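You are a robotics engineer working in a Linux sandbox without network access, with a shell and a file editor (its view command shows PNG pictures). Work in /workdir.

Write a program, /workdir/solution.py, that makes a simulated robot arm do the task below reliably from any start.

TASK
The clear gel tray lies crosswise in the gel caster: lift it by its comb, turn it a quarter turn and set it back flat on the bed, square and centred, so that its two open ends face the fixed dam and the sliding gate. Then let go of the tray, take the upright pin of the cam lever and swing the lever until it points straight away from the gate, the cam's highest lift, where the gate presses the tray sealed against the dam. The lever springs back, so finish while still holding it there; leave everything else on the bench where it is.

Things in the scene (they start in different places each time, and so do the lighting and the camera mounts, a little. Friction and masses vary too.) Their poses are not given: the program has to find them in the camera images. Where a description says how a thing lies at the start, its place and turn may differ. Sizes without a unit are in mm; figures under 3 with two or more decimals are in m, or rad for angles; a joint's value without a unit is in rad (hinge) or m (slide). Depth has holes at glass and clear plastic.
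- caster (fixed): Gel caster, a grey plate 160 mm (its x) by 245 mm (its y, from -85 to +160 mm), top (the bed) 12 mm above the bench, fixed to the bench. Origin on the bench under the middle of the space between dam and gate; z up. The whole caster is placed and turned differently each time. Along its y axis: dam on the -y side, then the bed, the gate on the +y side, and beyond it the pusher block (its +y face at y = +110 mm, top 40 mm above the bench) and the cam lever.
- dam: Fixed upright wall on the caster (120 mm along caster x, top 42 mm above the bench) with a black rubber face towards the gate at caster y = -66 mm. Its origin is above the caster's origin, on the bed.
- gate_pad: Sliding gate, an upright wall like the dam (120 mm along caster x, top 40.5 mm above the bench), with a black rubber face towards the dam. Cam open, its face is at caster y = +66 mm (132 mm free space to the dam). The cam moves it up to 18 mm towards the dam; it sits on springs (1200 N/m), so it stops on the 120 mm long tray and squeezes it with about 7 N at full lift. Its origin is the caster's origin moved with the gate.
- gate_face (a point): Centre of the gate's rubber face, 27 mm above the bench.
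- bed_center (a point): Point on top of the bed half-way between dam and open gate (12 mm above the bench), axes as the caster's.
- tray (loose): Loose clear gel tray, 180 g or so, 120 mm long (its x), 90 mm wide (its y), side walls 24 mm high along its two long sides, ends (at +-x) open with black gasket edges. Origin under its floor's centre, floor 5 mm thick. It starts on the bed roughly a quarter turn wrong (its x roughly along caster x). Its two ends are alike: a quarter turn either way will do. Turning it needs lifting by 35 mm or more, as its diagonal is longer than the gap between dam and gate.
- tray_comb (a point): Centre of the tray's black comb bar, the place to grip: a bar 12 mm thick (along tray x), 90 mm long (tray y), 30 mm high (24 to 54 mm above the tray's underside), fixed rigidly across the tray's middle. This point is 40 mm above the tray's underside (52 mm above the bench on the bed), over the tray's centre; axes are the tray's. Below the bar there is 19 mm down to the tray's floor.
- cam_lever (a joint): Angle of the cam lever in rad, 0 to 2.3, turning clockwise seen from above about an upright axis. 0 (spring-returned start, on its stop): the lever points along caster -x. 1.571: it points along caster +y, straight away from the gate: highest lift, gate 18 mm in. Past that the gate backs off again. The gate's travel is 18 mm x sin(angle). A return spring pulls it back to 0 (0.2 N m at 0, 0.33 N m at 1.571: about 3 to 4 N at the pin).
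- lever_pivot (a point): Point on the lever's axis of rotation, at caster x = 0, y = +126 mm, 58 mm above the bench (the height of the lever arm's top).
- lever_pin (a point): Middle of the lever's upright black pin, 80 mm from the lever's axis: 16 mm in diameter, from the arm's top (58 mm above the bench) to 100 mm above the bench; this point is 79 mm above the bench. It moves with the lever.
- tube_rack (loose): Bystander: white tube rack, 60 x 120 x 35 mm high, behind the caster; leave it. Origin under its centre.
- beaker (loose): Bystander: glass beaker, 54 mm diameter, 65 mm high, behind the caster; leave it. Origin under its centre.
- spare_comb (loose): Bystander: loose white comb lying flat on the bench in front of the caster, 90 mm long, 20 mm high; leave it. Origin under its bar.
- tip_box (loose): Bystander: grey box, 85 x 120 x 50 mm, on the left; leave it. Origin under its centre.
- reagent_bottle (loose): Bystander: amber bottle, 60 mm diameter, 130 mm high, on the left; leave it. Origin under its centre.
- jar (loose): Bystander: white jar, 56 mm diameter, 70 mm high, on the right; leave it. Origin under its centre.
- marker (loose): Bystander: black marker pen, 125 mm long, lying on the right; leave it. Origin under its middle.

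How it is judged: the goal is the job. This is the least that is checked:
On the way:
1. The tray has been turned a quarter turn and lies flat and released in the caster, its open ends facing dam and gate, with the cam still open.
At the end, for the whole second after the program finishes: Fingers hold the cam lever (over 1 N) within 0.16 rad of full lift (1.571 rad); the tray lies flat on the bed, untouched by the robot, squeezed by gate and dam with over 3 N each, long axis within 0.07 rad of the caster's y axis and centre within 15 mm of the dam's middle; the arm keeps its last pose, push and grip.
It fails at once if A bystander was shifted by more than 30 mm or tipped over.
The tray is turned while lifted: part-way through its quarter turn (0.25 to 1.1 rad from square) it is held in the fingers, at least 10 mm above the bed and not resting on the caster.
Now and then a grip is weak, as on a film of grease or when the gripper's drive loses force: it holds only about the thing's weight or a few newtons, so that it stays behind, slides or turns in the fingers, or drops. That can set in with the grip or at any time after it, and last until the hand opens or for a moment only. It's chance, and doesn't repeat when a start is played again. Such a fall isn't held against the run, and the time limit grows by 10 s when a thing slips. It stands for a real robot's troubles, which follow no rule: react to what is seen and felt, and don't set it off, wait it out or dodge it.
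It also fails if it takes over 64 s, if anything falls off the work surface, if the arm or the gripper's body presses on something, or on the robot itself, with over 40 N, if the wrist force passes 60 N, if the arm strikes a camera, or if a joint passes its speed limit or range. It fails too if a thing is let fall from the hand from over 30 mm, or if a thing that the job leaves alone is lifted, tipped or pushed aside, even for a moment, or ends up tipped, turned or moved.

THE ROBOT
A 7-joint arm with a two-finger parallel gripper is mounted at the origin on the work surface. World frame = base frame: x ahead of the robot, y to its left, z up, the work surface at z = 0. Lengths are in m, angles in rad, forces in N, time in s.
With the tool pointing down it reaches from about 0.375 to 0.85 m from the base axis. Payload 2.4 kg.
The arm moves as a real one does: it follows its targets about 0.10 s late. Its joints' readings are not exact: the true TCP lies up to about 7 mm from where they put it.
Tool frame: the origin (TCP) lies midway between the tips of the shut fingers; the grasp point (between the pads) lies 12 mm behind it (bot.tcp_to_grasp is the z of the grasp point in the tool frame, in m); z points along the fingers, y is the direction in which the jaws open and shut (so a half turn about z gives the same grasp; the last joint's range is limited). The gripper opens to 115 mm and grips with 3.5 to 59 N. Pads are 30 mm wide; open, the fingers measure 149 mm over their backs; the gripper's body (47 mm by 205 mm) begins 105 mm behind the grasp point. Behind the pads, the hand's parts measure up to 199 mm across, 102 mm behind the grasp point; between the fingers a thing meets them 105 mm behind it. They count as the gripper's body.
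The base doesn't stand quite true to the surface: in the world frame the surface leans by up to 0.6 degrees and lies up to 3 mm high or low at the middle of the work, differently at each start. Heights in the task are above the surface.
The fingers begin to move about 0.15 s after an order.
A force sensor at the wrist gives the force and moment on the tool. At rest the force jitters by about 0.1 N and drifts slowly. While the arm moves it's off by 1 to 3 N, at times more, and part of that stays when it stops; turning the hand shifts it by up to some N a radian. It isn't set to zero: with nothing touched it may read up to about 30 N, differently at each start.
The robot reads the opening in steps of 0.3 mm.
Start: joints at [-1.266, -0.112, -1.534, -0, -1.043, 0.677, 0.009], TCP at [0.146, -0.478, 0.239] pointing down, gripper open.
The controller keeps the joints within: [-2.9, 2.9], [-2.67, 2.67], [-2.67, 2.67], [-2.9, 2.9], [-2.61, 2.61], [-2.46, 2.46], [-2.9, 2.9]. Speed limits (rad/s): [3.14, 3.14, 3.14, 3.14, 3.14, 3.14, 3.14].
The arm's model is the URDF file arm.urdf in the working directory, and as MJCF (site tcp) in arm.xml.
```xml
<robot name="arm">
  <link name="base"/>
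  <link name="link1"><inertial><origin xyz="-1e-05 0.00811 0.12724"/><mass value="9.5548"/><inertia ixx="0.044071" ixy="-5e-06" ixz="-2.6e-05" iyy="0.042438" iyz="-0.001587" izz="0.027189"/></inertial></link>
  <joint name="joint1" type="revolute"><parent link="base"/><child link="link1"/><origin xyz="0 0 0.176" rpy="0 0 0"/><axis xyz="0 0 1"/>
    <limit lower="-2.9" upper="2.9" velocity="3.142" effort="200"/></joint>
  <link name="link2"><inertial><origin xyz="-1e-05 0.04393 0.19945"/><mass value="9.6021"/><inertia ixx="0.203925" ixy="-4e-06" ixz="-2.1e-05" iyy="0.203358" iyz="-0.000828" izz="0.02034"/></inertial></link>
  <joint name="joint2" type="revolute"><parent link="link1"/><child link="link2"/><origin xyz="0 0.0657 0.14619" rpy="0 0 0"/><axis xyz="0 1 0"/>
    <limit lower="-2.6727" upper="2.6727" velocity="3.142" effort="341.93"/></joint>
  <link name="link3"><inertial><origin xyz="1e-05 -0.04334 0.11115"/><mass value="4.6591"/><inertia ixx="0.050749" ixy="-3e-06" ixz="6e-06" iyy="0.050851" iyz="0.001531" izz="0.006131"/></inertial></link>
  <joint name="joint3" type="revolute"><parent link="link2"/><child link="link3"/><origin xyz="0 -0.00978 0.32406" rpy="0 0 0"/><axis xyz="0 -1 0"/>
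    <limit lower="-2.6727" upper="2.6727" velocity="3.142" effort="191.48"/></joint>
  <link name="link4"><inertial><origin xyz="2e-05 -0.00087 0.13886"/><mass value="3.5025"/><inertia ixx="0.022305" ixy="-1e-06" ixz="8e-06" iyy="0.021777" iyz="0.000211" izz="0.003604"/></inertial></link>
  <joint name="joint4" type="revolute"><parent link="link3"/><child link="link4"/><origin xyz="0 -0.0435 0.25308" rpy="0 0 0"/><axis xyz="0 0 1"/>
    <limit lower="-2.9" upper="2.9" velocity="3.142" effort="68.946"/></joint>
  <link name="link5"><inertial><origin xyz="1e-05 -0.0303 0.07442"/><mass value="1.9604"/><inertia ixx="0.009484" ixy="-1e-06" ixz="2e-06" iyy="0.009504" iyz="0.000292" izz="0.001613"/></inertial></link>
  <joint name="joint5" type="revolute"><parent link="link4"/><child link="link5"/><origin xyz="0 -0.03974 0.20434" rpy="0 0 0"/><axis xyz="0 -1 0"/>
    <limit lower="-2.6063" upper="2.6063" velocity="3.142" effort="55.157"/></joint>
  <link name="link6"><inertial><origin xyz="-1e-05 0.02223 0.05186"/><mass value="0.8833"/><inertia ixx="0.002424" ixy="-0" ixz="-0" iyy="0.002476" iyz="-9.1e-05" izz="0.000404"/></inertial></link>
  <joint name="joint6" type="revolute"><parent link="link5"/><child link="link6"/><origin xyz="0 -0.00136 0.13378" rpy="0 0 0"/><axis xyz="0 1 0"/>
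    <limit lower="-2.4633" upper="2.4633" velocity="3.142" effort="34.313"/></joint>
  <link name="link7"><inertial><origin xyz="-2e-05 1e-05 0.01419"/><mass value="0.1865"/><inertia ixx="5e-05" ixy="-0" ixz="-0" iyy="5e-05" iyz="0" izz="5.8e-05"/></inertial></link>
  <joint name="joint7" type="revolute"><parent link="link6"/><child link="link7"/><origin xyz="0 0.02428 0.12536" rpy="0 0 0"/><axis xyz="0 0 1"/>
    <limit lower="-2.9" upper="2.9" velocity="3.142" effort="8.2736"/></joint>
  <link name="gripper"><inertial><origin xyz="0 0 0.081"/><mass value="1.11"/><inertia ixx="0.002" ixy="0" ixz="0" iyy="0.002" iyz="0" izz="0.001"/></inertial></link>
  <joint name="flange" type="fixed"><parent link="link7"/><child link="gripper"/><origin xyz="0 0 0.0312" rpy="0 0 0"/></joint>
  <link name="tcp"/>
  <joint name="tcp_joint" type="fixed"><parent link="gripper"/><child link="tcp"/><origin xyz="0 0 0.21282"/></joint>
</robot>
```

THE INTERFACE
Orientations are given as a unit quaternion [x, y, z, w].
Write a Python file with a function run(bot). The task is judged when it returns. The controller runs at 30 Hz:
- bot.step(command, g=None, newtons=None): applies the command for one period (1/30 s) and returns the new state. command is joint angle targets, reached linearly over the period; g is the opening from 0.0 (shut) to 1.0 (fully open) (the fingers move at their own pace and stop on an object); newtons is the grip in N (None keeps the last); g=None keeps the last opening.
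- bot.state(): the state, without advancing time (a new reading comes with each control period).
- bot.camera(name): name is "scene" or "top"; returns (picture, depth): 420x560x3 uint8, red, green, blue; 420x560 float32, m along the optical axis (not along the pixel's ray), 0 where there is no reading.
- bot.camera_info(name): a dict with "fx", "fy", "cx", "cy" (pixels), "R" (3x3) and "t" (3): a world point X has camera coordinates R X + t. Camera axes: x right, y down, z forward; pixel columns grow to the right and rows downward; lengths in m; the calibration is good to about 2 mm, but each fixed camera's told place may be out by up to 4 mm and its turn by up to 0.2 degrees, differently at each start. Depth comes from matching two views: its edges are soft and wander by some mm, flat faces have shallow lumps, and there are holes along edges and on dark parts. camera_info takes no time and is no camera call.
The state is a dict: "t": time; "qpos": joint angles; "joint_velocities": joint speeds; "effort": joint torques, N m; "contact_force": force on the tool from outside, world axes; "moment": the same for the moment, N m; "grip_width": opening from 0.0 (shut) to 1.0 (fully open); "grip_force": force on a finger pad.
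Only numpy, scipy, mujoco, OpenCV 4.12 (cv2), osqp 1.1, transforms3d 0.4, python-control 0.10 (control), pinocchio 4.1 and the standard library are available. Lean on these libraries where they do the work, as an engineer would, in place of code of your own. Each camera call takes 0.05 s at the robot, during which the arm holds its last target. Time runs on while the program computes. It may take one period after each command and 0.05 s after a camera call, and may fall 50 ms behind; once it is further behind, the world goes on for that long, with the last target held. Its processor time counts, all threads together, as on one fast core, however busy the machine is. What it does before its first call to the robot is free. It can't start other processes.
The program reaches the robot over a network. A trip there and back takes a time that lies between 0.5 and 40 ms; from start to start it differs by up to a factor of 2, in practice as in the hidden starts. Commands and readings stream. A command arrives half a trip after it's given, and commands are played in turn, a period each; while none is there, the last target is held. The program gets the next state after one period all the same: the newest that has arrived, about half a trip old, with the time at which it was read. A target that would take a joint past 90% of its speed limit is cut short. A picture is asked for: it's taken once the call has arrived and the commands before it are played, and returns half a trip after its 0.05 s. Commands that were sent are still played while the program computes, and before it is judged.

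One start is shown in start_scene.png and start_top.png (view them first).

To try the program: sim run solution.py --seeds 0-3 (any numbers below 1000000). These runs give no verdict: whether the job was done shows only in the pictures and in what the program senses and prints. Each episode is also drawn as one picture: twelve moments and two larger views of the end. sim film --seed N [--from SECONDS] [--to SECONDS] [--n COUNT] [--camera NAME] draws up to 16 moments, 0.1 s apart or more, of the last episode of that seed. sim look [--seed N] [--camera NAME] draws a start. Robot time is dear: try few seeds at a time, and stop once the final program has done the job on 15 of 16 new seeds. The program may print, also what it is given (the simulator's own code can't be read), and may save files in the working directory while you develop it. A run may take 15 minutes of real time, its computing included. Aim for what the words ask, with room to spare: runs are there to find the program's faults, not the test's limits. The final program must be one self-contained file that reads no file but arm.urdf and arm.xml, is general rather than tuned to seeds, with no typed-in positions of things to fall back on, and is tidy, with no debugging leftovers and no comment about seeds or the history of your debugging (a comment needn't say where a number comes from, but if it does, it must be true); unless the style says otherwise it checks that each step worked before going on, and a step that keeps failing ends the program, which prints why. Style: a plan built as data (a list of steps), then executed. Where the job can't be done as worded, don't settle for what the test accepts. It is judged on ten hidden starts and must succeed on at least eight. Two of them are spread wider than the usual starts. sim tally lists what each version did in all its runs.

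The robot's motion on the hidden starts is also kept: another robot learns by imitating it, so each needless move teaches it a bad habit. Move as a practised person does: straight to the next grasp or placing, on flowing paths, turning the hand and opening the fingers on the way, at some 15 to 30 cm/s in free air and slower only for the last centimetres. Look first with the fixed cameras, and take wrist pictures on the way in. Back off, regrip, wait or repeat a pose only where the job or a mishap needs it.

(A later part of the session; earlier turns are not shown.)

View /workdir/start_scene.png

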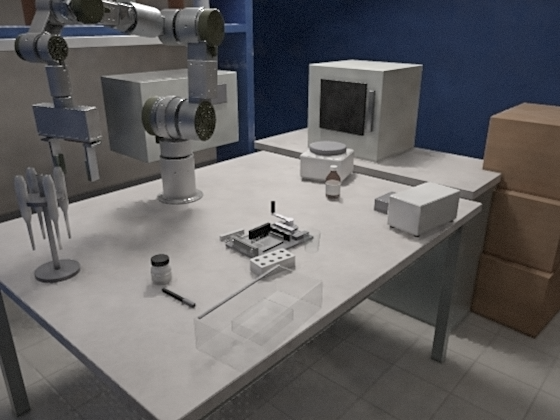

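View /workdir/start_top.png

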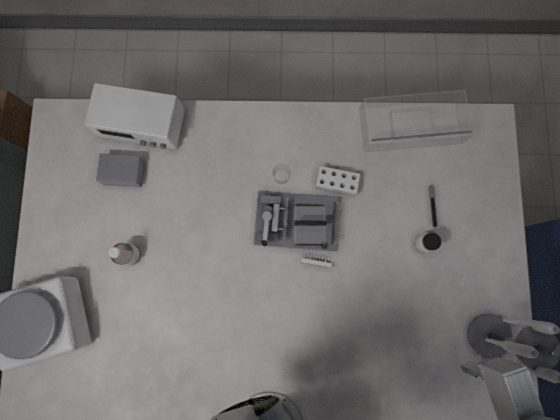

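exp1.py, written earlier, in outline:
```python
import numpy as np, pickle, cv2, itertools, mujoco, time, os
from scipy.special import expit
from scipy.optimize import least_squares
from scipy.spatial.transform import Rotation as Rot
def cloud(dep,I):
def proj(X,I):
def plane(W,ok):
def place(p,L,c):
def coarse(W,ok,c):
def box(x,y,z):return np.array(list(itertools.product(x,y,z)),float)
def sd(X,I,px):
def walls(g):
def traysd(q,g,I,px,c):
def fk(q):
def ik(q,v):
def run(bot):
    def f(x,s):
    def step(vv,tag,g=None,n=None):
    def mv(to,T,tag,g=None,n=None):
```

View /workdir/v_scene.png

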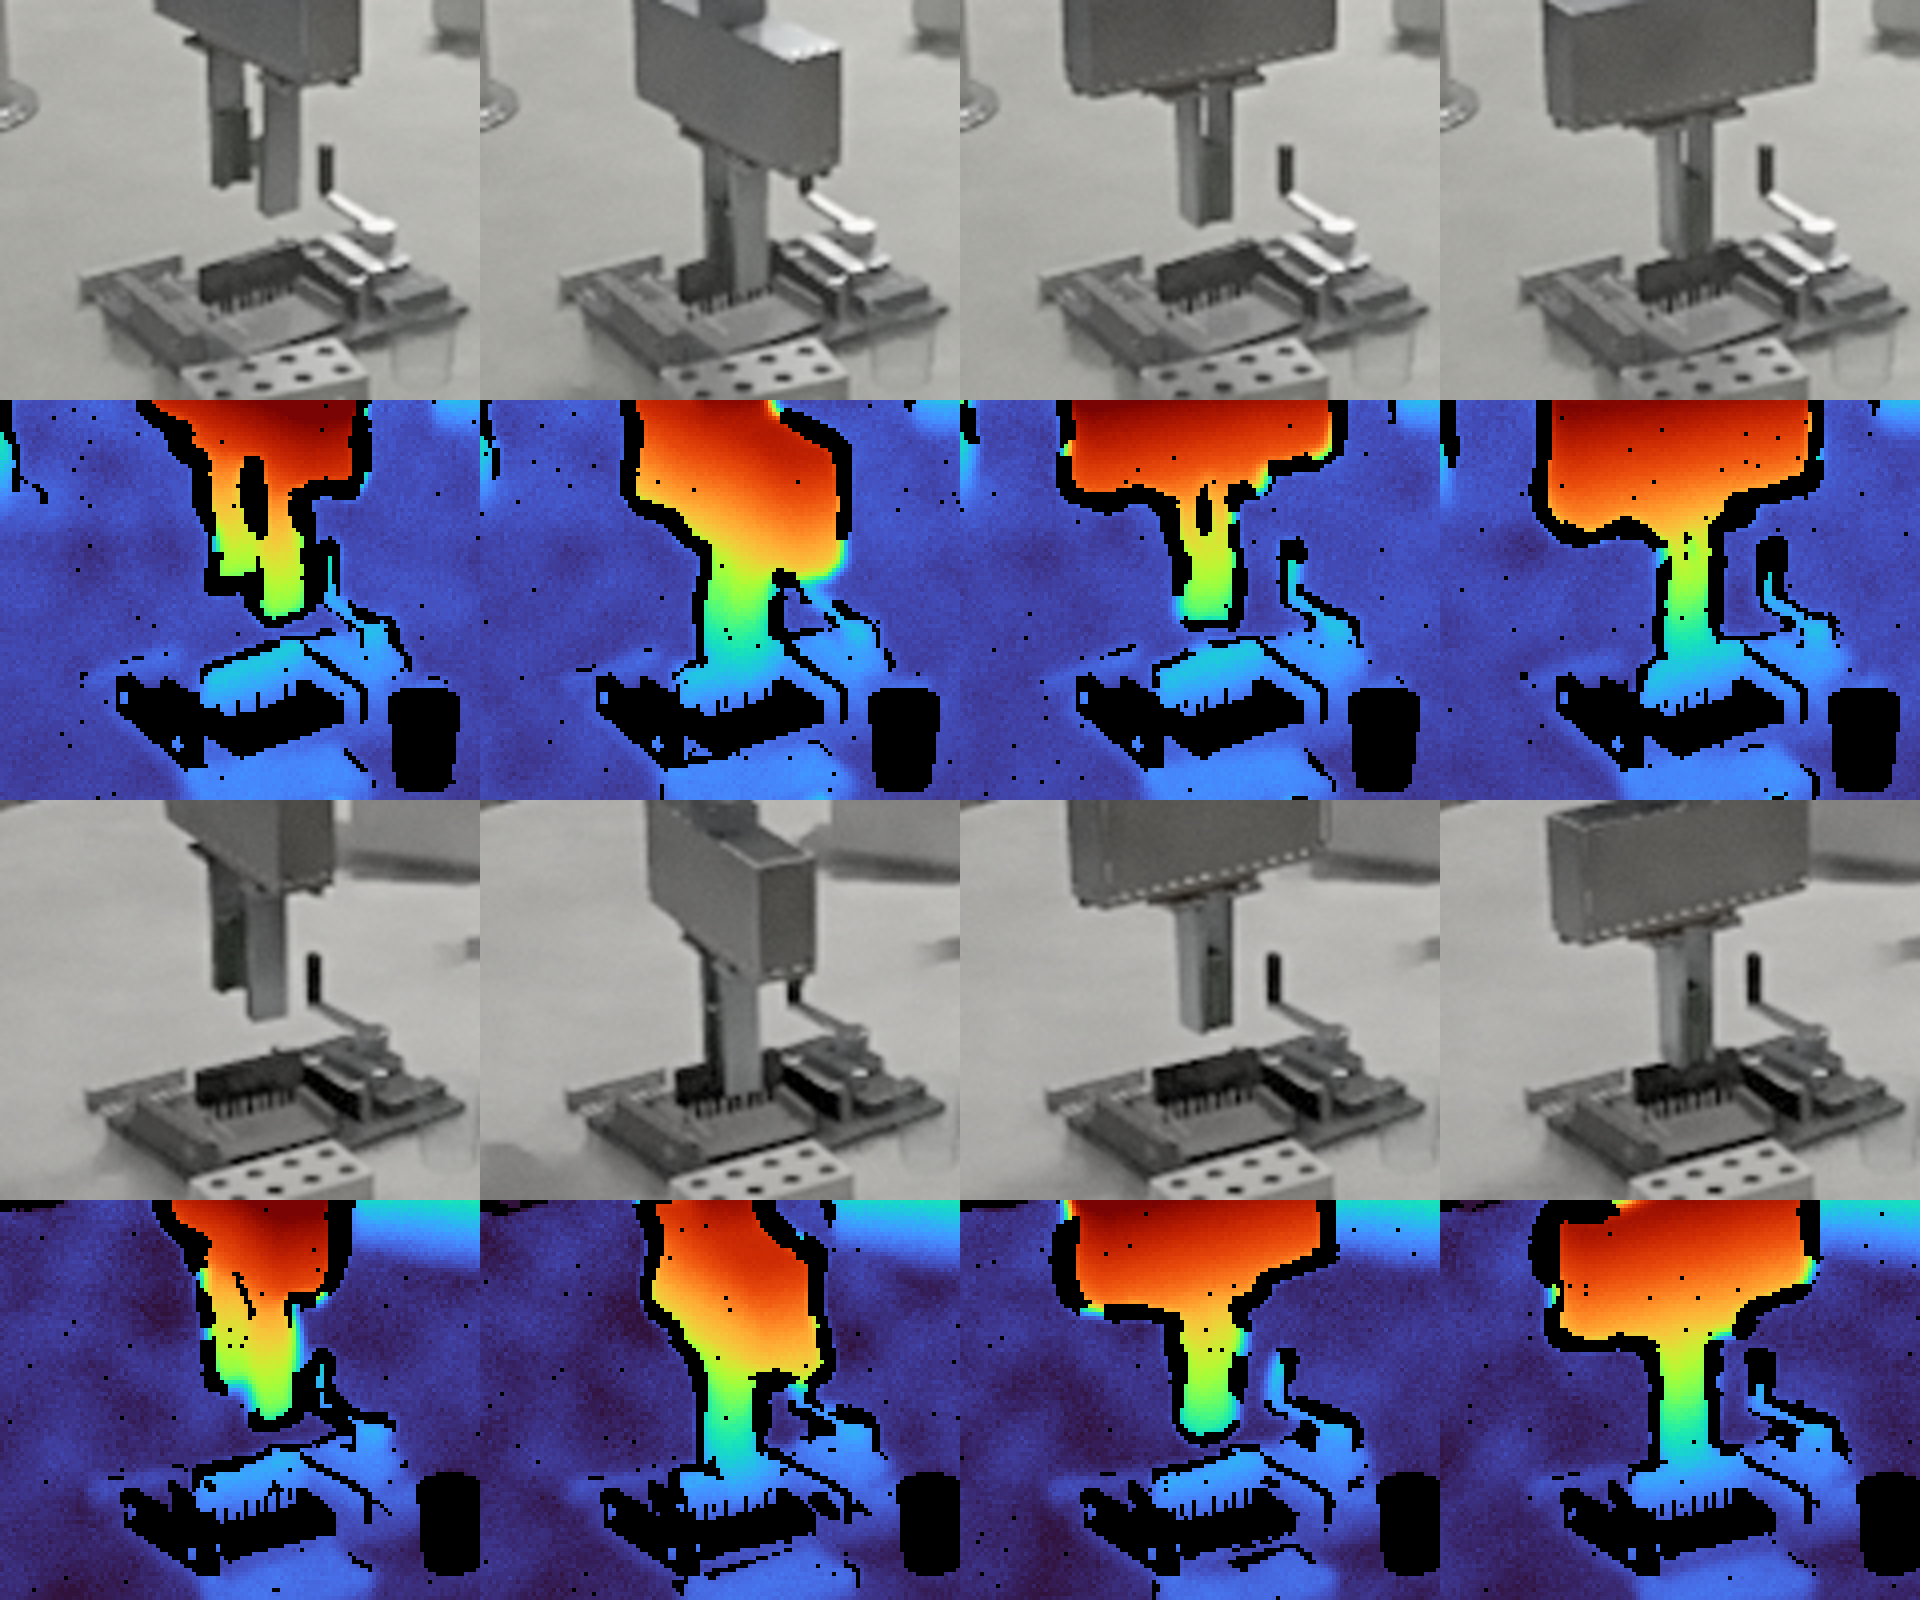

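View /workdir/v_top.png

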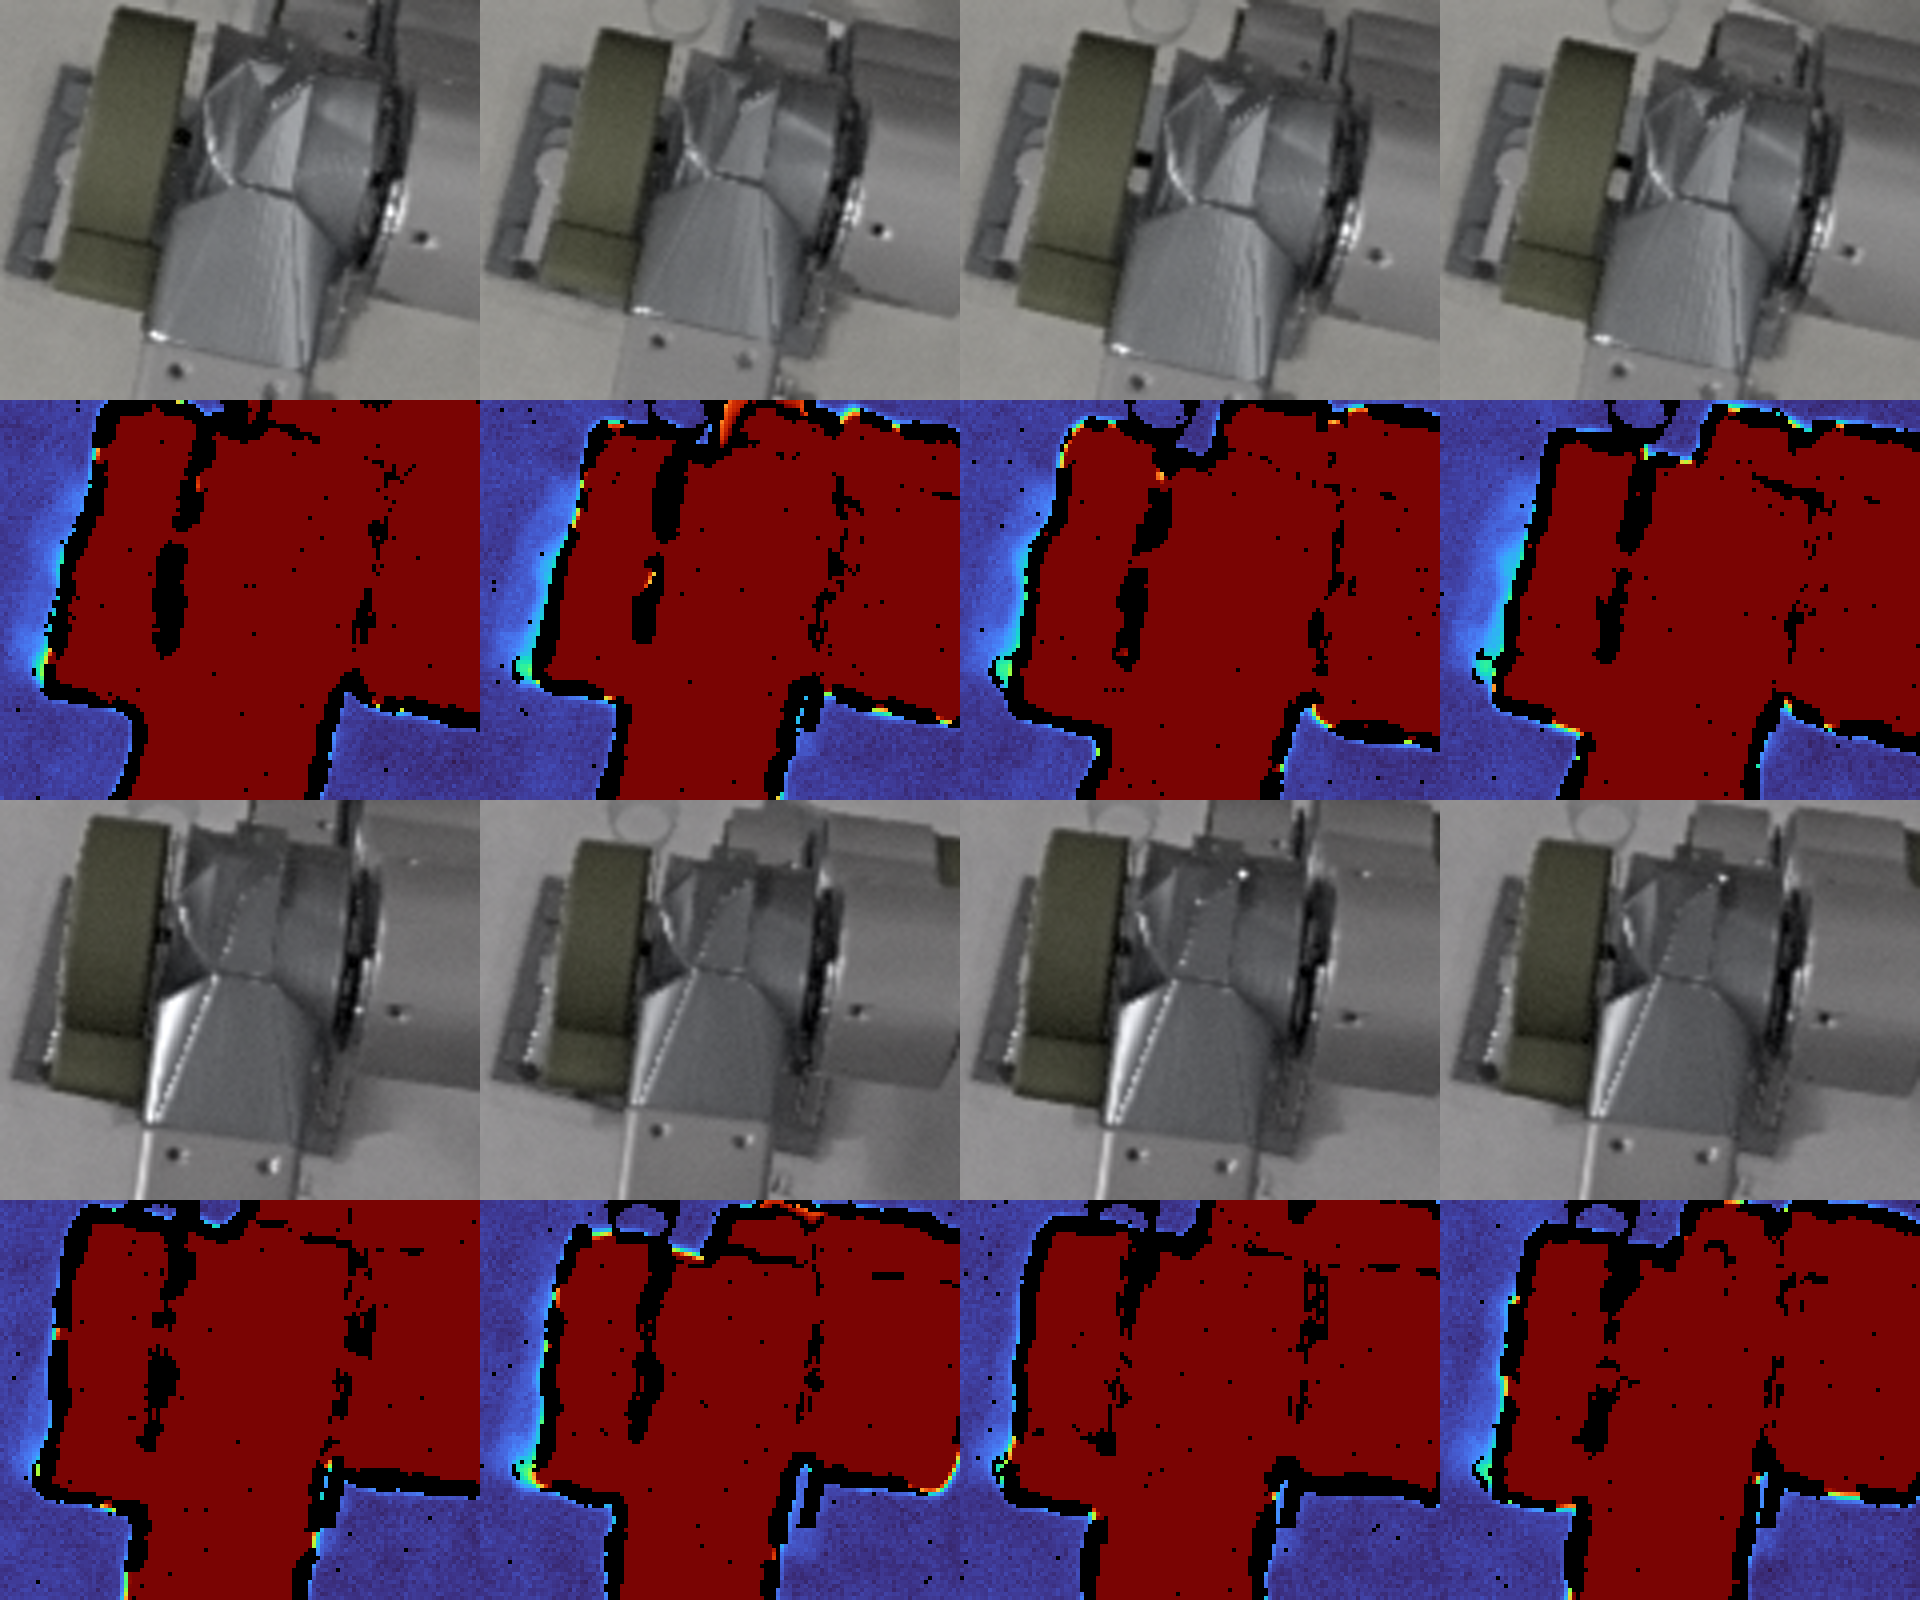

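```bash
cd /workdir; cat > an2.py <<'E'
from exp1 import *
d=pickle.load(open('log/e669.pkl','rb'));a=[];b=[]
for k in('start','closed','lifted','turned','set'):
    im,dep=d['pics'][k][2];I=d['scene']
    u,v=proj(np.array([*d['x'][:2],.06]),I).astype(int);s=np.s_[v-32:v+32,u-38:u+38]
    z=cv2.applyColorMap(np.clip((cloud(dep,I)[...,2]+.01)/.15*255,0,255).astype(np.uint8),cv2.COLORMAP_TURBO); z[dep==0]=0
    a.append(np.hstack([cv2.resize(im[s][...,::-1],None,fx=7,fy=7,interpolation=2),cv2.resize(z[s],None,fx=7,fy=7,interpolation=0)]))
a.append(a[0]*0)
cv2.imwrite('v.png',np.vstack([np.hstack(a[i:i+2]) for i in(0,2,4)]))
E
python an2.py
```

View /workdir/v.png

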